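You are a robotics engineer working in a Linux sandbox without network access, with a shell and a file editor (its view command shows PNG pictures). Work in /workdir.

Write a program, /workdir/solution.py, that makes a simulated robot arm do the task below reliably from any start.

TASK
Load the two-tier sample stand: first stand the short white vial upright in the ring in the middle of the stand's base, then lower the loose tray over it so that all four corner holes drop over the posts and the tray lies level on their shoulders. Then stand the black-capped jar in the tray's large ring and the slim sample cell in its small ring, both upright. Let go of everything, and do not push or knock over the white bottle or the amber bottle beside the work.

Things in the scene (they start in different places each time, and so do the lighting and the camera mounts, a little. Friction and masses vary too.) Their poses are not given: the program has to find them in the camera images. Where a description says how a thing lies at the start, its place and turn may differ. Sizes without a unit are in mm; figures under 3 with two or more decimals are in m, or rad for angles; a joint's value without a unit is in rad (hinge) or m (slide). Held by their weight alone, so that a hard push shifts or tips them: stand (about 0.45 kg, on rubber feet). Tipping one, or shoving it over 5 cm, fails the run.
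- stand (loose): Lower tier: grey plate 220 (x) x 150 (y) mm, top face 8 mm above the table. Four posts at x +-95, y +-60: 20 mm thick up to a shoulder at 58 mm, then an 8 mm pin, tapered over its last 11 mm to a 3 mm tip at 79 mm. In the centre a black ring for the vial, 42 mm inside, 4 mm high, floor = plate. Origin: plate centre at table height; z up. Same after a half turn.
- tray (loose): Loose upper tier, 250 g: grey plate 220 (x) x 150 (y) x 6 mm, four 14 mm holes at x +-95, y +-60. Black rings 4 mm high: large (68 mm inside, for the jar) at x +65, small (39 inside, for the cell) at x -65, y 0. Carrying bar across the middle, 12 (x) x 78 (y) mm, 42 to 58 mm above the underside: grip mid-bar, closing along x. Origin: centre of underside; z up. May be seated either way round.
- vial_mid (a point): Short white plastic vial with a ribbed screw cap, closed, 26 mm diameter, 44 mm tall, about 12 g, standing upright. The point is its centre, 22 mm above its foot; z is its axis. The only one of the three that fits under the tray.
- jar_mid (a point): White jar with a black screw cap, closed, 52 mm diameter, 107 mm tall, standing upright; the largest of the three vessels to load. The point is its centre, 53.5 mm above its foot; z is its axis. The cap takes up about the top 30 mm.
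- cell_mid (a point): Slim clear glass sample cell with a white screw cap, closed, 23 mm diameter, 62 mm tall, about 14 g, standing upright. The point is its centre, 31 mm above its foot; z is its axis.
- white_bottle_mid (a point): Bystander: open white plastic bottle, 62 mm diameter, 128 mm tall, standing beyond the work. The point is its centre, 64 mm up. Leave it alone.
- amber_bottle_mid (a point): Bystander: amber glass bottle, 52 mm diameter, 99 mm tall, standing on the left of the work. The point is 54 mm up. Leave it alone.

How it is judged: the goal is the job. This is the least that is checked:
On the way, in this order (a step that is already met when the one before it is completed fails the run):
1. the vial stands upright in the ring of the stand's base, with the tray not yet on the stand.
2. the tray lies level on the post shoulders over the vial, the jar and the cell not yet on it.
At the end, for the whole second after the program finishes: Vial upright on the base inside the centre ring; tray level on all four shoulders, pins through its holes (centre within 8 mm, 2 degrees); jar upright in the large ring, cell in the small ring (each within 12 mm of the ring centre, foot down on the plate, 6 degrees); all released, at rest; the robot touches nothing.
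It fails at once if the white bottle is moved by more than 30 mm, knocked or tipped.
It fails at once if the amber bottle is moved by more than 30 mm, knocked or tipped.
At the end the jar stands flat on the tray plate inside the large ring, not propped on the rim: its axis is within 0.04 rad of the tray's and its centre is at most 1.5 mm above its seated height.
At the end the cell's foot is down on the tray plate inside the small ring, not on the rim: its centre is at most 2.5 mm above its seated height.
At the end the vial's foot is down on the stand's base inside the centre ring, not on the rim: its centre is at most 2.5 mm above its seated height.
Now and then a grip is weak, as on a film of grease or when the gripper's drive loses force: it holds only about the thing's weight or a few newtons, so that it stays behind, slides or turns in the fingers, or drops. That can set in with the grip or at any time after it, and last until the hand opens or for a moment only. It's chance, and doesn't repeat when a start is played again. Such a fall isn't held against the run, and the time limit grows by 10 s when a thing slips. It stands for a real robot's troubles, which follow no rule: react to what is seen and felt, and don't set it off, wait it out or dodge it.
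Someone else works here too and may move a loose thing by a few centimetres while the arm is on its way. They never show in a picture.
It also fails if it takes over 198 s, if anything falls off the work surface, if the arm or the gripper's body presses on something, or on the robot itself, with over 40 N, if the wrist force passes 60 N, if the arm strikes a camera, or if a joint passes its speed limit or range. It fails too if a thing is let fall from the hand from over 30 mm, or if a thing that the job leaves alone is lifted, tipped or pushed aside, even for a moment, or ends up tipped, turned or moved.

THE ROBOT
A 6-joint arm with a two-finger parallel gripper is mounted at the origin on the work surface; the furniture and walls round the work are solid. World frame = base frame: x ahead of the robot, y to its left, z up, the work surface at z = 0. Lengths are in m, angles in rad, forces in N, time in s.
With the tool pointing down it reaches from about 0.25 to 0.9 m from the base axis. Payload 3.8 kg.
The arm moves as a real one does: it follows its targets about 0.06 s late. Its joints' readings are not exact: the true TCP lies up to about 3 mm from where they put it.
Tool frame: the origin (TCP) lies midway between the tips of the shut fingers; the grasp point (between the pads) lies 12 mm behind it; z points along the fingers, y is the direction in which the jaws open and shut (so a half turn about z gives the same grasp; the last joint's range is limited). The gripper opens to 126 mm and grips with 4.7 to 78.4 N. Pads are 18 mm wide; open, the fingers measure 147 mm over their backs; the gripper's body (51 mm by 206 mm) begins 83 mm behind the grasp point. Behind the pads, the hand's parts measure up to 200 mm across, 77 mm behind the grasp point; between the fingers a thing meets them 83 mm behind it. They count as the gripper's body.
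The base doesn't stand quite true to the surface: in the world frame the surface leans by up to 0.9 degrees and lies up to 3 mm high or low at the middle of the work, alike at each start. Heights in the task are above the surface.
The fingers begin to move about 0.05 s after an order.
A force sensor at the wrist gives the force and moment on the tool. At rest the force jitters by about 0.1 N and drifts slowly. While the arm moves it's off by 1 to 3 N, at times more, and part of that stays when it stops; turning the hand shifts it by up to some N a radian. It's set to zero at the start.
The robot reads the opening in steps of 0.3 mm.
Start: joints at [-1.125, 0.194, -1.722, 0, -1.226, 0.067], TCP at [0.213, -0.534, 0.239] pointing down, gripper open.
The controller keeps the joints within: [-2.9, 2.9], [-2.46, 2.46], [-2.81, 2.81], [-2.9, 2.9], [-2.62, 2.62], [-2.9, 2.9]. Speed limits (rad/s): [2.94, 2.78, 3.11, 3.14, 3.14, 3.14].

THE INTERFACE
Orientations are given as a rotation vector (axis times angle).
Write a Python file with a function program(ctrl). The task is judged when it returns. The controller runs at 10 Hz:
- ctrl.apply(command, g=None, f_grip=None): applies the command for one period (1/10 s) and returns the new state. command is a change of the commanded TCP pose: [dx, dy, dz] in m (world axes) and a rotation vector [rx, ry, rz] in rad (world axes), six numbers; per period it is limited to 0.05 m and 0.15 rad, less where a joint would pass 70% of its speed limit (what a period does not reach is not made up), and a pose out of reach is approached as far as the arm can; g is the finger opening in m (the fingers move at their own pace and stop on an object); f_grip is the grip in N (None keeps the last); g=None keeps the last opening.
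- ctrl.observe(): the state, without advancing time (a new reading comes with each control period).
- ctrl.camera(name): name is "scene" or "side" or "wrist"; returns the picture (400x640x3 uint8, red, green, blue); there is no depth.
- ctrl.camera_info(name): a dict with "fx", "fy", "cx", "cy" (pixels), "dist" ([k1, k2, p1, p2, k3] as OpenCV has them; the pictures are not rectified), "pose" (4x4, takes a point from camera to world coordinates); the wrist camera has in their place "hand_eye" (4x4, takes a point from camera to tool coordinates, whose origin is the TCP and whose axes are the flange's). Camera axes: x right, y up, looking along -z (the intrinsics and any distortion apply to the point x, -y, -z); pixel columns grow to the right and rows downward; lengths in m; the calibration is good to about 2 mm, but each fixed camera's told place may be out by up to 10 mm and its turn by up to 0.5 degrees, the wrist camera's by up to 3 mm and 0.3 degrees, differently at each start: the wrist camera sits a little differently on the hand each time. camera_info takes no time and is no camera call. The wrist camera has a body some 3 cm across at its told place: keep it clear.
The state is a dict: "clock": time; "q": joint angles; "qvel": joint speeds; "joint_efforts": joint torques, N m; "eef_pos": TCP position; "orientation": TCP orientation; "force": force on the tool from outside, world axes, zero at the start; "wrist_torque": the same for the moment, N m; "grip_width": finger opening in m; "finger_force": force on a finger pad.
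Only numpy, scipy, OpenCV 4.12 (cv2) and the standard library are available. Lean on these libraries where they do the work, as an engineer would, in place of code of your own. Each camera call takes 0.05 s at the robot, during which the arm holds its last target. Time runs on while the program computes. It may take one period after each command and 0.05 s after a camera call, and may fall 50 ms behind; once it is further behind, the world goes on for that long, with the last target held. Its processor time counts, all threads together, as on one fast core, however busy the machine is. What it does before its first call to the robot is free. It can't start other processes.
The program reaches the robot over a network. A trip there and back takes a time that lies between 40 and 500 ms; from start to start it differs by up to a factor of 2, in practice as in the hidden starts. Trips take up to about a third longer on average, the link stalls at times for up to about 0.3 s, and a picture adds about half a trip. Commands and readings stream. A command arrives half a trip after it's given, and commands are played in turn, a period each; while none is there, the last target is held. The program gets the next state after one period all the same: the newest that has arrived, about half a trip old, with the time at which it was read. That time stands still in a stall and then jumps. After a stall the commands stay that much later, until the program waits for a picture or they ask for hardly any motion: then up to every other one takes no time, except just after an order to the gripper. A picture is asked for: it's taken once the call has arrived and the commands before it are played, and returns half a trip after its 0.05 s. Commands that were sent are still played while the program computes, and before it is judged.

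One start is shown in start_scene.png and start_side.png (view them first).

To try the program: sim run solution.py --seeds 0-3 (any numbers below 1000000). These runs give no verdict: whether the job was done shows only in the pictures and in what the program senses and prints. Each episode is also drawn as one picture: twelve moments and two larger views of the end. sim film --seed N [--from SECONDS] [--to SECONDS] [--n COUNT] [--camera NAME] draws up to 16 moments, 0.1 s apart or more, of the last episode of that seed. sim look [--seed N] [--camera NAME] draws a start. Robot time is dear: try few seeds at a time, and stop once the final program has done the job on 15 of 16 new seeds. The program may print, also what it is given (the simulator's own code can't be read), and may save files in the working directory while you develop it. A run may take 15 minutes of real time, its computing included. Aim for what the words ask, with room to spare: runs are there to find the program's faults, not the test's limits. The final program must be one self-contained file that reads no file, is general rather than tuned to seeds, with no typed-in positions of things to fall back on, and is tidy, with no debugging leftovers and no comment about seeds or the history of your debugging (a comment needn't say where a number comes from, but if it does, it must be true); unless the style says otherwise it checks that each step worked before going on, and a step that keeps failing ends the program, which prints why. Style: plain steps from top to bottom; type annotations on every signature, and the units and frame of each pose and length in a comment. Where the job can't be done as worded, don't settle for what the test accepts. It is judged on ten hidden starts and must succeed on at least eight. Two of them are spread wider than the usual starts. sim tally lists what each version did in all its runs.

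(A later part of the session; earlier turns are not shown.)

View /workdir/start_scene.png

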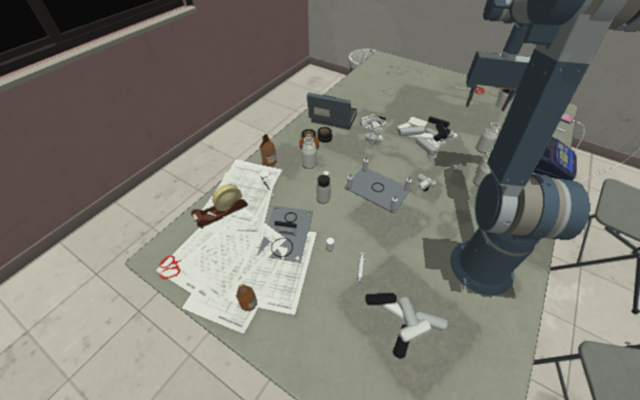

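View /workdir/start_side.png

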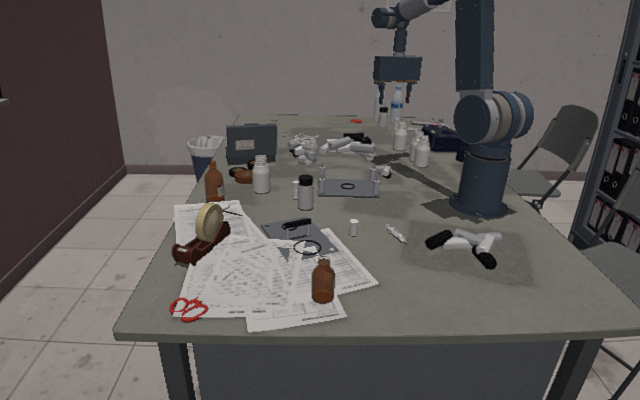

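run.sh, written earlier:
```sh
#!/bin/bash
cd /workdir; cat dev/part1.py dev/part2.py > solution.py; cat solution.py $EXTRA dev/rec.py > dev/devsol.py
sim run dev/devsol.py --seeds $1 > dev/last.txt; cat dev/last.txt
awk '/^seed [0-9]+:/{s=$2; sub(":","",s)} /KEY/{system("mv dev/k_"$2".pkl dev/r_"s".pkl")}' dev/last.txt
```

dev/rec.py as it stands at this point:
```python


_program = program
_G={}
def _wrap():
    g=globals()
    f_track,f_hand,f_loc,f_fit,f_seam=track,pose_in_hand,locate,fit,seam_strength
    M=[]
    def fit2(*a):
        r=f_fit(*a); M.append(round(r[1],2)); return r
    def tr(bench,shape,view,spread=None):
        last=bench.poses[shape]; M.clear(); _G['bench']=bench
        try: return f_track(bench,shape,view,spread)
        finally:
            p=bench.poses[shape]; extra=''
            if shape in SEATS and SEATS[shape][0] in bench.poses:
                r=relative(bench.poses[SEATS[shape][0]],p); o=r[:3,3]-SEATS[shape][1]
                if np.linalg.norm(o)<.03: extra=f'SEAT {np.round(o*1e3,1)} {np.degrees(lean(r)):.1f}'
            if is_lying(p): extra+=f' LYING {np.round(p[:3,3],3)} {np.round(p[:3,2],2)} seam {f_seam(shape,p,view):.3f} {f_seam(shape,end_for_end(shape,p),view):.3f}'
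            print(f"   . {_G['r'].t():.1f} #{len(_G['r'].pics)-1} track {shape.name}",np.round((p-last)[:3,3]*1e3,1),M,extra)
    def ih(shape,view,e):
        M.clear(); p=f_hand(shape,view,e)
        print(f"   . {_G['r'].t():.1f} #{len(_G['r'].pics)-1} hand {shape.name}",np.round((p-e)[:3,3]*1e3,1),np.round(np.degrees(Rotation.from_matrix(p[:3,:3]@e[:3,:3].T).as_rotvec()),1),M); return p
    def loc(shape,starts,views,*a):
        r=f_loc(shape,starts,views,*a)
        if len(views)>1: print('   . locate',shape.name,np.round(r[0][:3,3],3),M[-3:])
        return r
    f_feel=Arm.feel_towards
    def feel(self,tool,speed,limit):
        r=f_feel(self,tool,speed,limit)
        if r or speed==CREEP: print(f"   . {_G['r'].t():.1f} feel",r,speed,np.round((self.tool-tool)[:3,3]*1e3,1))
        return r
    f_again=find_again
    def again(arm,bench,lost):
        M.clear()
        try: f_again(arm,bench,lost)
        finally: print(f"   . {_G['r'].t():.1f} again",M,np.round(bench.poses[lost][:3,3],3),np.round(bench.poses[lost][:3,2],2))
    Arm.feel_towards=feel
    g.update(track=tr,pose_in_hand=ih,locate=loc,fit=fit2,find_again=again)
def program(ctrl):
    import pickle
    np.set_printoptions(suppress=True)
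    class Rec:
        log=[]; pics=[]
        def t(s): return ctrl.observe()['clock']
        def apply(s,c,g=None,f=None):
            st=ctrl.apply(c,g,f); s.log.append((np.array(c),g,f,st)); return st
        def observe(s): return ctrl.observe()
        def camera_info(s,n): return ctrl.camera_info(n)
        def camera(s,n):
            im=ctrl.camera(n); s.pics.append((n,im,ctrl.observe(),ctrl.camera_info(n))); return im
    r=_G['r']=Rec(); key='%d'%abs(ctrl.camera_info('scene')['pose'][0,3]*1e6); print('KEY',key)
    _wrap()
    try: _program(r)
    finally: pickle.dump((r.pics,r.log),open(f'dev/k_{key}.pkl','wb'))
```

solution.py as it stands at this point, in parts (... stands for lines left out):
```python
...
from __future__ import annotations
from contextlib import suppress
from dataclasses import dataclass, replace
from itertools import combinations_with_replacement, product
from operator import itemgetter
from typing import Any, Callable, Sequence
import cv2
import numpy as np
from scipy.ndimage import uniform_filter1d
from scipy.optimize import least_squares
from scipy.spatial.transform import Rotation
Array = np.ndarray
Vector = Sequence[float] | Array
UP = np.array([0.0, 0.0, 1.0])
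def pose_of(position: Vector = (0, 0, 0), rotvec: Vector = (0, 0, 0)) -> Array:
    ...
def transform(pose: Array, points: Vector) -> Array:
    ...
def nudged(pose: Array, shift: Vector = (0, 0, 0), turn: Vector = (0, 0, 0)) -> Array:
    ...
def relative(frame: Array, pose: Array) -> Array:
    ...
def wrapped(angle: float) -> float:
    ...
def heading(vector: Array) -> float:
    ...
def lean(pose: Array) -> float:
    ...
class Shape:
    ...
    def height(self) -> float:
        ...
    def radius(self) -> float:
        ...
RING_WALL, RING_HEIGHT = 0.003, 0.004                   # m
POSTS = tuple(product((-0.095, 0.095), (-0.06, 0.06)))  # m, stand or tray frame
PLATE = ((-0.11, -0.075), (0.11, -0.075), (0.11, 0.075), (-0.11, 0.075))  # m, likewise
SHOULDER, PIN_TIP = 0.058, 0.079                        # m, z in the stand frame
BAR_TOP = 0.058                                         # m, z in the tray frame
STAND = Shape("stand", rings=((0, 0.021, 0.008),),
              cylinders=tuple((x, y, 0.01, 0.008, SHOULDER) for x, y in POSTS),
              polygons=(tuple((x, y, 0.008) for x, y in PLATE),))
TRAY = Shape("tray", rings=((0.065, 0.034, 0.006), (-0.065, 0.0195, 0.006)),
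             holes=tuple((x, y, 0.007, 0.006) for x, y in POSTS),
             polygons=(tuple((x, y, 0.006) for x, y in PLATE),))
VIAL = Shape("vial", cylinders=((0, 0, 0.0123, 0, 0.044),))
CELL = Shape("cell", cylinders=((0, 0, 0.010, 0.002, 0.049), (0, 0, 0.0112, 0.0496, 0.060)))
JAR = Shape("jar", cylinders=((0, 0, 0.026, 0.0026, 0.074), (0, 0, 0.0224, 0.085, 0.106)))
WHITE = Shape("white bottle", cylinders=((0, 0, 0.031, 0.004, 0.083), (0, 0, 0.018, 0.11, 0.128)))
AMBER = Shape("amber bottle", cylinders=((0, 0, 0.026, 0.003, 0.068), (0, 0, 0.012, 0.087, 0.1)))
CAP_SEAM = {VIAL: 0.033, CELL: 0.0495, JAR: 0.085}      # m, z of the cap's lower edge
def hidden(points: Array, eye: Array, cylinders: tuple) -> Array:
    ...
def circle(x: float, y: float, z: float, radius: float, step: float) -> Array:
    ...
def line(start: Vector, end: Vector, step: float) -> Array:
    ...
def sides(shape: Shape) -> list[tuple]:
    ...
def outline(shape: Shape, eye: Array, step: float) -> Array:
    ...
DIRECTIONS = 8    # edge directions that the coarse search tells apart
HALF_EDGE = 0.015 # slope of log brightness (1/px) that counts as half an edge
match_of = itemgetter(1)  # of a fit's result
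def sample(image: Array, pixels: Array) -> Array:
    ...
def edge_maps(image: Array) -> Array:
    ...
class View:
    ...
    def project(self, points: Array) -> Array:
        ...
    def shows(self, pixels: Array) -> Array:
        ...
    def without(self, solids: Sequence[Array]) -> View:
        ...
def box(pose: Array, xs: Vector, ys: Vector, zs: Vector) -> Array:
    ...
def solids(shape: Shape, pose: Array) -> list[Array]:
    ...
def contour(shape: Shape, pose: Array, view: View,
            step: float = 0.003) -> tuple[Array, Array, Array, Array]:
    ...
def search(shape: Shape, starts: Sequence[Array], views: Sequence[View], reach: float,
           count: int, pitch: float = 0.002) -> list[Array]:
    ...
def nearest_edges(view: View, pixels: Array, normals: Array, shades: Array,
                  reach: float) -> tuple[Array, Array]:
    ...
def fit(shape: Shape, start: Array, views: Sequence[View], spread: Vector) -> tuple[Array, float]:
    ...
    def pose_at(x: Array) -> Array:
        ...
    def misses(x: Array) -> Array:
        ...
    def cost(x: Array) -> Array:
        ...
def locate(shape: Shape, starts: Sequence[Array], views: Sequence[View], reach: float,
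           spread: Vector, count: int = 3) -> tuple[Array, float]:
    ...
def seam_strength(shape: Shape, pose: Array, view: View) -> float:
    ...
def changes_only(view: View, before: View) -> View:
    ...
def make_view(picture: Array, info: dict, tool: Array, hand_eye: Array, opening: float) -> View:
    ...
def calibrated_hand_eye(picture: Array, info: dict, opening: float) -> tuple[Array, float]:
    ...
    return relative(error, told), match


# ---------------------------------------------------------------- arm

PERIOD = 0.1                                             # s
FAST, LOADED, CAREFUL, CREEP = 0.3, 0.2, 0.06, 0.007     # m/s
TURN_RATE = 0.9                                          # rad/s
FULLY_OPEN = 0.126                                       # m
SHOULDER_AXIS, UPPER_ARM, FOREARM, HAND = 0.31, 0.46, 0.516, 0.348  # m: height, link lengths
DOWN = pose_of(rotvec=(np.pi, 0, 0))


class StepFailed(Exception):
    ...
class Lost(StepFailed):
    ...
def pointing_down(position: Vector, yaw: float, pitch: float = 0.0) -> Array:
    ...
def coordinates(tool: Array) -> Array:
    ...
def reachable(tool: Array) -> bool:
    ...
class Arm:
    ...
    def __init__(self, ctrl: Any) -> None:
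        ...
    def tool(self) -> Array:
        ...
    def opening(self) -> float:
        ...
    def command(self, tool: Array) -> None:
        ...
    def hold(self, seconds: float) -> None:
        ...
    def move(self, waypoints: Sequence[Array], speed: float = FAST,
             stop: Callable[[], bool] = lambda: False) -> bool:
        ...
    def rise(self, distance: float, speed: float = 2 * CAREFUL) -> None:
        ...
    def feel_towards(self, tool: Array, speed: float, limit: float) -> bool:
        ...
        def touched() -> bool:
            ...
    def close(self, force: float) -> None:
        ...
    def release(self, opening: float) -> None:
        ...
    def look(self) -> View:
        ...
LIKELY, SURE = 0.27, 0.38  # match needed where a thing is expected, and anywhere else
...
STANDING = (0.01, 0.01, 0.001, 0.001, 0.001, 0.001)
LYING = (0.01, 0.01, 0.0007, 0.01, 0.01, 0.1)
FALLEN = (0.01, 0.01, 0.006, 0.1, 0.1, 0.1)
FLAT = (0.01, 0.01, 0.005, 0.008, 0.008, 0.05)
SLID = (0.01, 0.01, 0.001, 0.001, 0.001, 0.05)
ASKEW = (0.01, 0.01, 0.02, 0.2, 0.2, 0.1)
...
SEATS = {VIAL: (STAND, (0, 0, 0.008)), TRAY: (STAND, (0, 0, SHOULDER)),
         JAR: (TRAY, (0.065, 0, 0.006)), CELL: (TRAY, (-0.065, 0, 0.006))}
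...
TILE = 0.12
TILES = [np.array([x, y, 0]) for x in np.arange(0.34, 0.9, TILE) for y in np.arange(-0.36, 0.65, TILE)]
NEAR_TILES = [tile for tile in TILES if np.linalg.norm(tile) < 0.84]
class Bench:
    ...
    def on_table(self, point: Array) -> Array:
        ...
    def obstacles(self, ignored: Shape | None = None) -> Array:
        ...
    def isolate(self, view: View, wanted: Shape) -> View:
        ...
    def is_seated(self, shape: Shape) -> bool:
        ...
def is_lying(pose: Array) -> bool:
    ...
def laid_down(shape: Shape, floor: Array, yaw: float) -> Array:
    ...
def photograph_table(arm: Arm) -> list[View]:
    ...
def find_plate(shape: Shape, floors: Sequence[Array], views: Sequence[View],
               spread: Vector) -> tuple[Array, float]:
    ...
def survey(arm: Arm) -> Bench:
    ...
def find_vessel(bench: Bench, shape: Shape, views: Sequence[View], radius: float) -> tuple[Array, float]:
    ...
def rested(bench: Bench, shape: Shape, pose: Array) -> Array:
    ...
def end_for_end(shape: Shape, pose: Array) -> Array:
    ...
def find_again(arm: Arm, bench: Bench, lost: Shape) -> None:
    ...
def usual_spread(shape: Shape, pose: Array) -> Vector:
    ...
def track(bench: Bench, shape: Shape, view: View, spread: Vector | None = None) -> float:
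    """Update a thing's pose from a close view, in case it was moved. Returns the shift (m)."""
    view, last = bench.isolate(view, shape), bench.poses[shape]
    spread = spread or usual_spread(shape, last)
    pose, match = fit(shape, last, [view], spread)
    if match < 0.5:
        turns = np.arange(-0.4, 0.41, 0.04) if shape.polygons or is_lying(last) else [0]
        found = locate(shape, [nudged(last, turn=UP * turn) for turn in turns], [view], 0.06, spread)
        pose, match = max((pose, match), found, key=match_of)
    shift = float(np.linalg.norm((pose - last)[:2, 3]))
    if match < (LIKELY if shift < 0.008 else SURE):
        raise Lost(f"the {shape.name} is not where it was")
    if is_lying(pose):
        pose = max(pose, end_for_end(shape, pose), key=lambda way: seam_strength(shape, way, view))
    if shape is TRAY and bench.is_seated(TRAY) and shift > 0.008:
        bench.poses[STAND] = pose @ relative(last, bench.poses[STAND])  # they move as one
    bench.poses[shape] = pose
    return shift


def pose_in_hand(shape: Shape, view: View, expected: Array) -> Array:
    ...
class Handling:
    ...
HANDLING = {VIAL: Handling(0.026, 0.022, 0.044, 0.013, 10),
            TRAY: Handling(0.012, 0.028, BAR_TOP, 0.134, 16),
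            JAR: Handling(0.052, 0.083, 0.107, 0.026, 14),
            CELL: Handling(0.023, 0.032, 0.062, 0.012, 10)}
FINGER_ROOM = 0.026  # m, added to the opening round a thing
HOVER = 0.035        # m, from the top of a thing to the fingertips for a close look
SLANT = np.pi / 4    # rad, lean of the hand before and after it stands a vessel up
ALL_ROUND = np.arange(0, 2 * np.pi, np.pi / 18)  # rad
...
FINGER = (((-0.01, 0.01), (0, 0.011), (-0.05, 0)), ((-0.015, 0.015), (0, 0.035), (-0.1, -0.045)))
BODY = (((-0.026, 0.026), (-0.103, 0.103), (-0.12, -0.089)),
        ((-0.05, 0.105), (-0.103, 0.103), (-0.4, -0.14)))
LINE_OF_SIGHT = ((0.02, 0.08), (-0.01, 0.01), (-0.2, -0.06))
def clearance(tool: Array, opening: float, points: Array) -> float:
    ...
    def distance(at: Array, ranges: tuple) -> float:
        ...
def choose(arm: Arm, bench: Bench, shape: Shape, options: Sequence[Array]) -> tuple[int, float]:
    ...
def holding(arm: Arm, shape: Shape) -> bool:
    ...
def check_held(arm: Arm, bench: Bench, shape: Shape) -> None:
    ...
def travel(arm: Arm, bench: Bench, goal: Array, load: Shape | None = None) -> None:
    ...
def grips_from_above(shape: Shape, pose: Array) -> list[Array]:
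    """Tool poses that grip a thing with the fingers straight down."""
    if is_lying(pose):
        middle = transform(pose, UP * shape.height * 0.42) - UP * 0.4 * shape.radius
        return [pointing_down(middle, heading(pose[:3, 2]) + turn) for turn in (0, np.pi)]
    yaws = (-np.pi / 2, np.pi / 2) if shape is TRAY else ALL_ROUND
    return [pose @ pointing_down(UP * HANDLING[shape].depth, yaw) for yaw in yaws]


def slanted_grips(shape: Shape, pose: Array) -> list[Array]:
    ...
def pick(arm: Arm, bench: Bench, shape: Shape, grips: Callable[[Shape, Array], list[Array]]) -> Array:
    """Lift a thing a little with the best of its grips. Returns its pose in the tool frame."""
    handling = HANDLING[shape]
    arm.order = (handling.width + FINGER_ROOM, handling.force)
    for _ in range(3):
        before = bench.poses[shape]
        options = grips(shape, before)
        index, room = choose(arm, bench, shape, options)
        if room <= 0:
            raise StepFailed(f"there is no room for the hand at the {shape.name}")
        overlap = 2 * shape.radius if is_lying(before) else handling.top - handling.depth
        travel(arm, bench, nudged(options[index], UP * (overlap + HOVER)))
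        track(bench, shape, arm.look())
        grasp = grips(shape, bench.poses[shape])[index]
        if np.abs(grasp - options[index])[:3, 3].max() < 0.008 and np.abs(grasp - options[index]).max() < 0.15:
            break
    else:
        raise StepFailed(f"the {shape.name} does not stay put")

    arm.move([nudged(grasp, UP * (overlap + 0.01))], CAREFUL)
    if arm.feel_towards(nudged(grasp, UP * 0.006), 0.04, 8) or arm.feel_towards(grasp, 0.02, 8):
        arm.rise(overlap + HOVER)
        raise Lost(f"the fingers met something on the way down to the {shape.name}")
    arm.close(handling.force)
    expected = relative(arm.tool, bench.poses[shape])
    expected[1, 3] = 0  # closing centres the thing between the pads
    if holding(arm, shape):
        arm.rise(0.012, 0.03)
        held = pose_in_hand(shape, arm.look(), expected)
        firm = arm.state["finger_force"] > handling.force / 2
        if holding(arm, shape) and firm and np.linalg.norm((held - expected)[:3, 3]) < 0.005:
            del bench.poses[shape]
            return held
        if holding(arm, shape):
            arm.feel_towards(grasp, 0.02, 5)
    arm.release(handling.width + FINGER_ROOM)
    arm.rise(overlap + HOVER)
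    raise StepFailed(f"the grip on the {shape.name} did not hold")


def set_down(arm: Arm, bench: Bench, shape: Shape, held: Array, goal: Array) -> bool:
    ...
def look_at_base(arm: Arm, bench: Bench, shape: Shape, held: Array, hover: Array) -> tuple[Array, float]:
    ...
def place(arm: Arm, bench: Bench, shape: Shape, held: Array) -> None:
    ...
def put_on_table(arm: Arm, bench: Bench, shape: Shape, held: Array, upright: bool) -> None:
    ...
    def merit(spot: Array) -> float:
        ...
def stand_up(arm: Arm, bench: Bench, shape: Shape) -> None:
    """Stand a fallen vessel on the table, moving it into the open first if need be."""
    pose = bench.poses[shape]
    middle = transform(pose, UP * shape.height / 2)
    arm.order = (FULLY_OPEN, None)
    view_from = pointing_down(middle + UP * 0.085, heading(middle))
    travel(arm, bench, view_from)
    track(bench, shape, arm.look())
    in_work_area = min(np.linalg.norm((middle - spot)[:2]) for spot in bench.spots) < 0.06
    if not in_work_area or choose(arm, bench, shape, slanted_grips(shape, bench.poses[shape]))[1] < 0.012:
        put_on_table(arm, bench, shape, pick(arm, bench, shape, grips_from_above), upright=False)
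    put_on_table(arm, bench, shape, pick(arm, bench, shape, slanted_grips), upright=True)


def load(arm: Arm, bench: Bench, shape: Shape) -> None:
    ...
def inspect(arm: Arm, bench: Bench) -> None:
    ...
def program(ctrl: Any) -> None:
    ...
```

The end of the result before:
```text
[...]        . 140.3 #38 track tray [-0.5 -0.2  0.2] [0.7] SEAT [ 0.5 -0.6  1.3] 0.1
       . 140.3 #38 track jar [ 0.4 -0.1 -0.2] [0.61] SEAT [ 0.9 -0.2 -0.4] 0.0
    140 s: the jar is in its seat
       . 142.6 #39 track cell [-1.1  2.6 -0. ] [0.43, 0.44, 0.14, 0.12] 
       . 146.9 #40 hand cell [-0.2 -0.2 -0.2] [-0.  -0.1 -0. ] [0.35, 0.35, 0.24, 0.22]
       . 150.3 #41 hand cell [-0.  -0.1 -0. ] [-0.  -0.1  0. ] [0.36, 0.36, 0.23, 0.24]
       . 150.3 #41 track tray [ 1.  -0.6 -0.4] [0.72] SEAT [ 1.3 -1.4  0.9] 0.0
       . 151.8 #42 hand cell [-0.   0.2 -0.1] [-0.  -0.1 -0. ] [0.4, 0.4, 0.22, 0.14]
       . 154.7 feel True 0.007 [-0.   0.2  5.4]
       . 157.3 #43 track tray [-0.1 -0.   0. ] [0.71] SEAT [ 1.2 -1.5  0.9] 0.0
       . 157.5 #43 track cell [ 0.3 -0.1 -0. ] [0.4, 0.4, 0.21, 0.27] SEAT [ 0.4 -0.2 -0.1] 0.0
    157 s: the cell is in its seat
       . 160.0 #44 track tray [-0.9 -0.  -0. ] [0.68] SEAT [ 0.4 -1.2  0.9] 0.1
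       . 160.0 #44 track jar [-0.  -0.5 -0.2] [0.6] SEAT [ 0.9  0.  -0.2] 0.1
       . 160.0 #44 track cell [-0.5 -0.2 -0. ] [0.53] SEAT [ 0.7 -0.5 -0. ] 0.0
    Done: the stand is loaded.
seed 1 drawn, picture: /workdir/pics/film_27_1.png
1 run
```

```bash
cd /workdir; sim film --seed 1 --from 56 --to 84 --n 16 --camera side; cd dev; python3 -c "
import cv2,numpy as np,pickle
p,l=pickle.load(open('r_1.pkl','rb'))
ims=[cv2.convertScaleAbs(p[i][1][...,::-1],alpha=1.3) for i in (15,17,19,20,21,22)]
cv2.imwrite('t.png',np.vstack([np.hstack(ims[i:i+3]) for i in (0,3)]))
for i in range(15,23): print(np.round(p[i][2]['q'],2))"
```

View /workdir/dev/t.png

```text
picture: /workdir/pics/part_3_1.png
[ 0.4   0.38 -1.78 -0.   -0.98  0.06]
[ 0.4   0.42 -1.8  -0.   -0.92  0.53]
[ 0.4   0.49 -1.82 -0.   -0.83  0.5 ]
[ 0.28  0.21 -2.18 -0.   -0.75  2.2 ]
[-0.35  0.24 -2.25  1.02 -0.97  0.82]
[-0.36  0.37 -2.24  1.08 -0.93  0.69]
[-0.37  0.32 -2.25  1.07 -0.95 -2.4 ]
[ 0.27  0.13 -2.16  0.01 -0.86  2.35]
```

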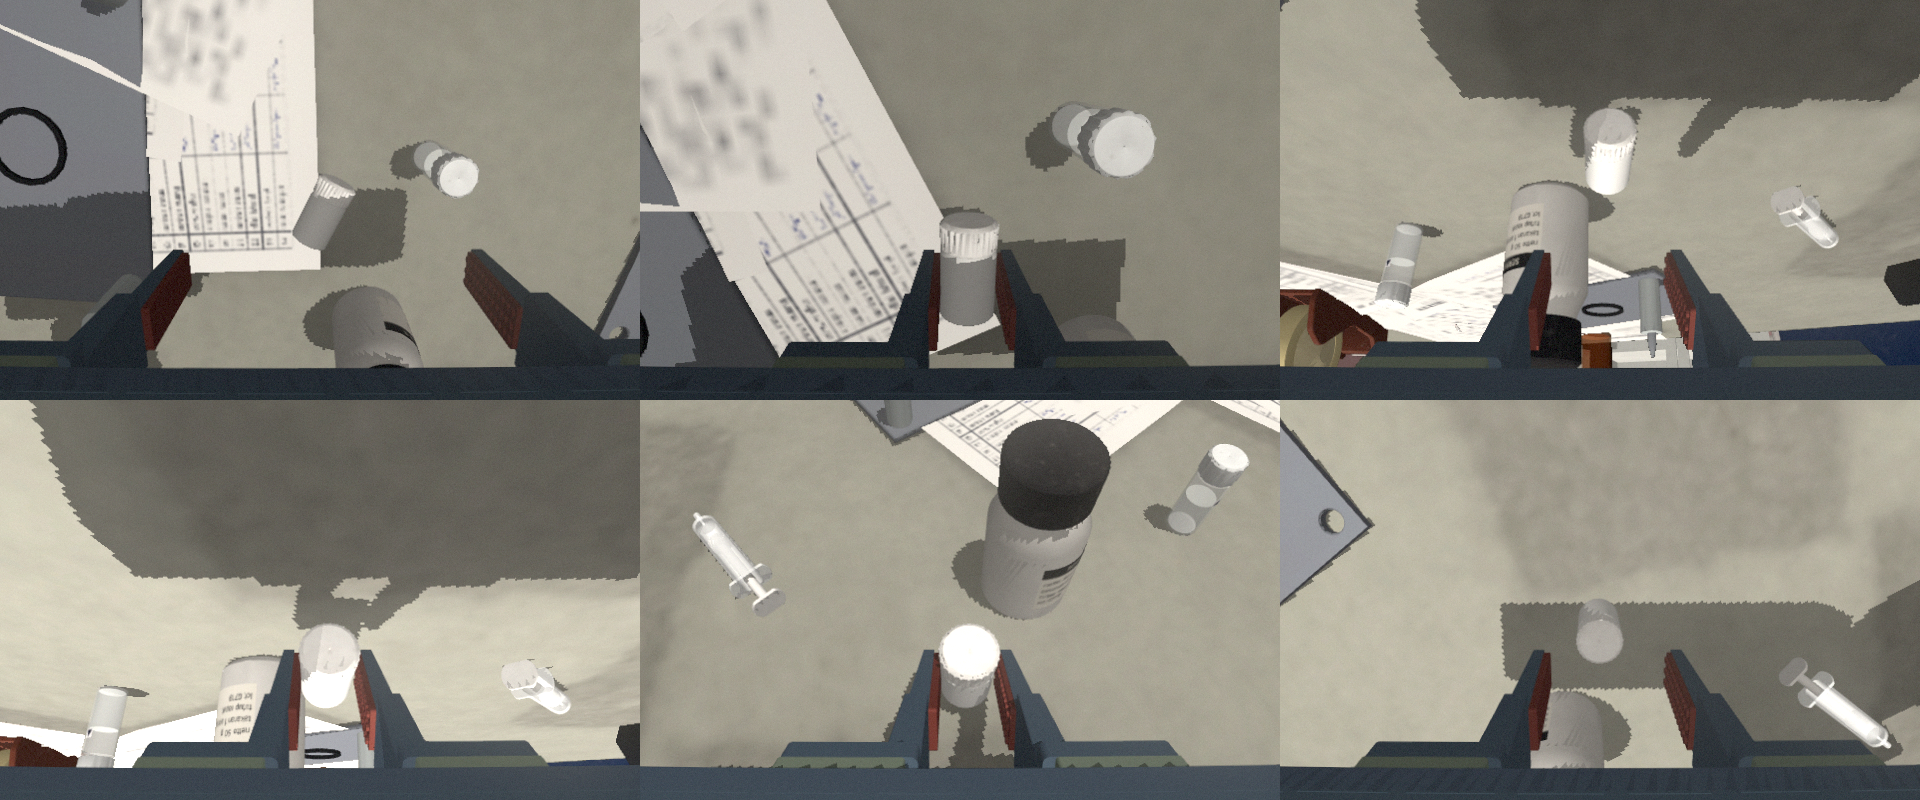

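```bash
cd /workdir/dev; python3 - <<'E'
s=open('part2.py').read()
s=s.replace("""    if is_lying(pose):
        pose = max(pose, end_for_end(shape, pose), key=lambda way: seam_strength(shape, way, view))
""","")
a=s.index("    pose = bench.poses[shape]\n    middle = transform(pose, UP * shape.height / 2)\n    arm.order"); b=s.index("    in_work_area")
s=s[:a]+'''    options = grips_from_above(shape, bench.poses[shape])
    arm.order = (HANDLING[shape].width + FINGER_ROOM, None)
    travel(arm, bench, nudged(options[choose(arm, bench, shape, options)[0]], UP * (2 * shape.radius + HOVER)))
    view = arm.look()
    track(bench, shape, view)
    ways = bench.poses[shape], end_for_end(shape, bench.poses[shape])
    bench.poses[shape] = max(ways, key=lambda way: seam_strength(shape, way, view))
    middle = transform(bench.poses[shape], UP * shape.height / 2)
'''+s[b:]
s=s.replace("TURN_RATE = 0.9 ","TURN_RATE = 1.3 ")
s=s.replace("""    arm.move([nudged(grasp, UP * (overlap + 0.01))], CAREFUL)
    if arm.feel_towards(nudged(grasp, UP * 0.006), 0.04, 8) or arm.feel_towards(grasp, 0.02, 8):""","""    arm.move([nudged(grasp, UP * (overlap + 0.01))], CAREFUL)
    if arm.feel_towards(grasp, 0.03, 8):""")
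open('part2.py','w').write(s)
s=open('rec.py').read()
s=s.replace("    Arm.feel_towards=feel\n","""    Arm.feel_towards=feel
    def seam(*a):
        r=f_seam(*a); print('   . seam',round(r,3)); return r
    g['seam_strength']=seam
""").replace(" seam {f_seam(shape,p,view):.3f} {f_seam(shape,end_for_end(shape,p),view):.3f}","")
open('rec.py','w').write(s)
E
cat > drop.sh <<'E'
cd /workdir/dev; cat x_drop.py > x.py; echo "_inject(dict($2))" >> x.py; EXTRA=dev/x.py ./run.sh $1 | awk '/! drop/{p=1} p||!/^       \./{print} /is in its seat/{p=0}'
E
bash drop.sh 3 cell=.85; bash drop.sh 7 jar=.5; bash drop.sh 8 tray=.5
```

```text
seed 3: ran (104.29 s, 4.72 s of it while the program computed)
  peaks (forces smoothed over 0.04 s; joint_speed as a share of its limit): {'wrist_N': 29.82, 'joint_speed': 0.37}; upsets: ['vial was moved 25 mm at 15.2 s']
  printed:
    KEY 201682
    24 s: the grip on the vial did not hold
    38 s: the vial is in its seat
    57 s: the tray is in its seat
    72 s: the jar is in its seat
       ! drop cell [0.44  0.29  0.238]
    82 s: the cell slipped out of the fingers
       . locate cell [0.563 0.334 0.003] [0.35, 0.34, 0.37]
       . 93.8 again [0.64, 0.6, 0.09, 0.47, 0.32, 0.46, 0.27, 0.48, 0.43, 0.35, 0.34, 0.37] [0.514 0.33  0.078] [ 1.    0.08 -0.  ]
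       . 97.8 #33 track cell [ 2.1  2.9 -0. ] [0.36, 0.27, 0.34, 0.34]  LYING [0.516 0.333 0.078] [ 1.    0.07 -0.  ]
       . seam 0.034
       . seam 0.018
    98 s: there is no room for the hand at the cell
       . 99.4 #34 track cell [ 0.3  6.  -0. ] [0.34, 0.36, 0.34, 0.25]  LYING [0.516 0.339 0.078] [ 0.98 -0.18 -0.  ]
       . seam 0.052
       . seam 0.006
    99 s: there is no room for the hand at the cell
       . 101.2 #35 track cell [-0.2 -5.3  0. ] [0.36, 0.21, 0.37, 0.37]  LYING [0.516 0.334 0.078] [ 1.    0.06 -0.  ]
       . seam 0.033
       . seam 0.02
    101 s: there is no room for the hand at the cell
       . 102.9 #36 track cell [0.8 7.9 0. ] [0.34, 0.3, 0.35, 0.21]  LYING [0.517 0.342 0.078] [ 0.95 -0.3  -0.  ]
       . seam 0.036
       . seam 0.01
    103 s: there is no room for the hand at the cell
    Stopped: the cell could not be loaded in five tries
seed 3 drawn, picture: /workdir/pics/film_28_3.png
1 run
seed 7: ran (122.19 s, 11.73 s of it while the program computed)
  peaks (forces smoothed over 0.04 s; joint_speed as a share of its limit): {'wrist_N': 11.92, 'joint_speed': 0.46}
  printed:
    KEY 181783
    36 s: the vial is in its seat
    54 s: the tray is in its seat
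       ! drop jar [0.626 0.171 0.236]
    61 s: the jar slipped out of the fingers
       . locate jar [0.539 0.313 0.003] [0.3, 0.32, 0.26]
       . 76.9 again [0.71, 0.56, 0.07, 0.34, 0.44, 0.34, 0.33, 0.32, 0.4, 0.3, 0.32, 0.26] [0.651 0.155 0.028] [ 0.8 -0.6 -0. ]
       . 80.2 #25 track jar [-0.   2.3  0. ] [0.42, 0.42, 0.36, 0.27]  LYING [0.651 0.157 0.028] [ 0.79 -0.61 -0.  ]
       . seam 0.558
       . seam 0.009
       . 81.4 #26 track jar [ 0.1 -0.   0. ] [0.42, 0.42, 0.21, 0.26]  LYING [0.651 0.157 0.028] [ 0.79 -0.61 -0.  ]
       . 86.3 #27 hand jar [-1.  -0.5  5.5] [-0.   3.4 -0. ] [0.41, 0.54, 0.23, 0.33]
    89 s: the grip on the jar did not hold
       . 90.4 #28 track jar [0.3 0.3 0.1] [0.43, 0.43, 0.43, 0.28]  LYING [0.651 0.157 0.028] [ 0.79 -0.61 -0.  ]
       . seam 0.552
       . seam 0.002
       . 91.6 #29 track jar [ 0. -0.  0.] [0.43, 0.43, 0.22, 0.27]  LYING [0.651 0.157 0.028] [ 0.79 -0.61 -0.01]
       . 96.6 #30 hand jar [-1.  -0.5  5.4] [-0.   3.4 -0. ] [0.39, 0.52, 0.3, 0.21]
    100 s: the grip on the jar did not hold
       . 100.9 #31 track jar [ 0.3 -0.4  0. ] [0.44, 0.44, 0.25, 0.24]  LYING [0.652 0.157 0.028] [ 0.79 -0.61 -0.01]
       . seam 0.563
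       . seam 0.004
       . 102.2 #32 track jar [ 0.  -0.1  0. ] [0.43, 0.43, 0.24, 0.34]  LYING [0.652 0.157 0.028] [ 0.79 -0.61 -0.01]
       . 107.2 #33 hand jar [-1.1 -0.5  5.4] [-0.   3.5 -0. ] [0.43, 0.52, 0.34, 0.19]
    110 s: the grip on the jar did not hold
       . 111.5 #34 track jar [ 0.2 -0.2  0. ] [0.44, 0.44, 0.27, 0.44]  LYING [0.652 0.156 0.028] [ 0.79 -0.61 -0.01]
       . seam 0.585
       . seam 0.002
       . 112.8 #35 track jar [-0.1  0.4  0. ] [0.42, 0.42, 0.32, 0.33]  LYING [0.652 0.157 0.028] [ 0.79 -0.61 -0.01]
       . 117.8 #36 hand jar [-1.1 -0.5  5.4] [-0.   3.5 -0. ] [0.41, 0.52, 0.33, 0.31]
    121 s: the grip on the jar did not hold
    Stopped: the jar could not be loaded in five tries
seed 7 drawn, picture: /workdir/pics/film_29_7.png
1 run
seed 8: ran (174.44 s, 14.08 s of it while the program computed)
  peaks (forces smoothed over 0.04 s; joint_speed as a share of its limit): {'wrist_N': 19.16, 'joint_speed': 0.56}; upsets: ['vial was moved 16 mm at 17.7 s']
  printed:
    KEY 184199
    35 s: the vial is in its seat
       ! drop tray [0.572 0.081 0.169]
    44 s: the tray slipped out of the fingers
       . locate cell [ 0.565 -0.18   0.001] [0.25, 0.26, 0.31]
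       . locate cell [ 0.567 -0.185  0.008] [0.25, 0.33, 0.26]
       . locate tray [ 0.625 -0.006  0.016] [0.03, 0.68, 0.68]
       . 60.6 again [0.6, 0.65, 0.05, 0.33, 0.31, 0.28, 0.2, 0.33, 0.34, 0.25, 0.26, 0.31, 0.33, 0.31, 0.36, 0.37, 0.35, 0.34, 0.25, 0.33, 0.26, 0.03, 0.68, 0.68, 0.68] [ 0.625 -0.006  0.016] [ 0.07 -0.12  0.99]
       . 65.2 #21 track tray [0.9 3.1 1.2] [0.7] 
       . 69.2 #22 hand tray [ 0.3 -0.1  0.1] [-0.2 -0.1 -0.1] [0.67]
       . 72.1 #23 hand tray [-0.   0.   0.1] [0.  0.1 0. ] [0.7]
       . 72.3 #23 track stand [ 1.7  2.8 -0.1] [0.43, 0.54, 0.32, 0.26] 
       . 73.8 #24 hand tray [-0. -0. -0.] [-0.  0.  0.] [0.7]
       . 76.7 feel True 0.007 [ 0.2 -0.1  5.8]
       . 79.3 #25 track tray [ 1.2 -0.5  0. ] [0.72] SEAT [ 1.1 -0.6  0. ] 0.3
    79 s: the tray is in its seat
    96 s: the jar is in its seat
    98 s: the cell is not where it was
    122 s: the grip on the cell did not hold
    171 s: the cell is in its seat
    Done: the stand is loaded.
seed 8 drawn, picture: /workdir/pics/film_30_8.png
1 run
```

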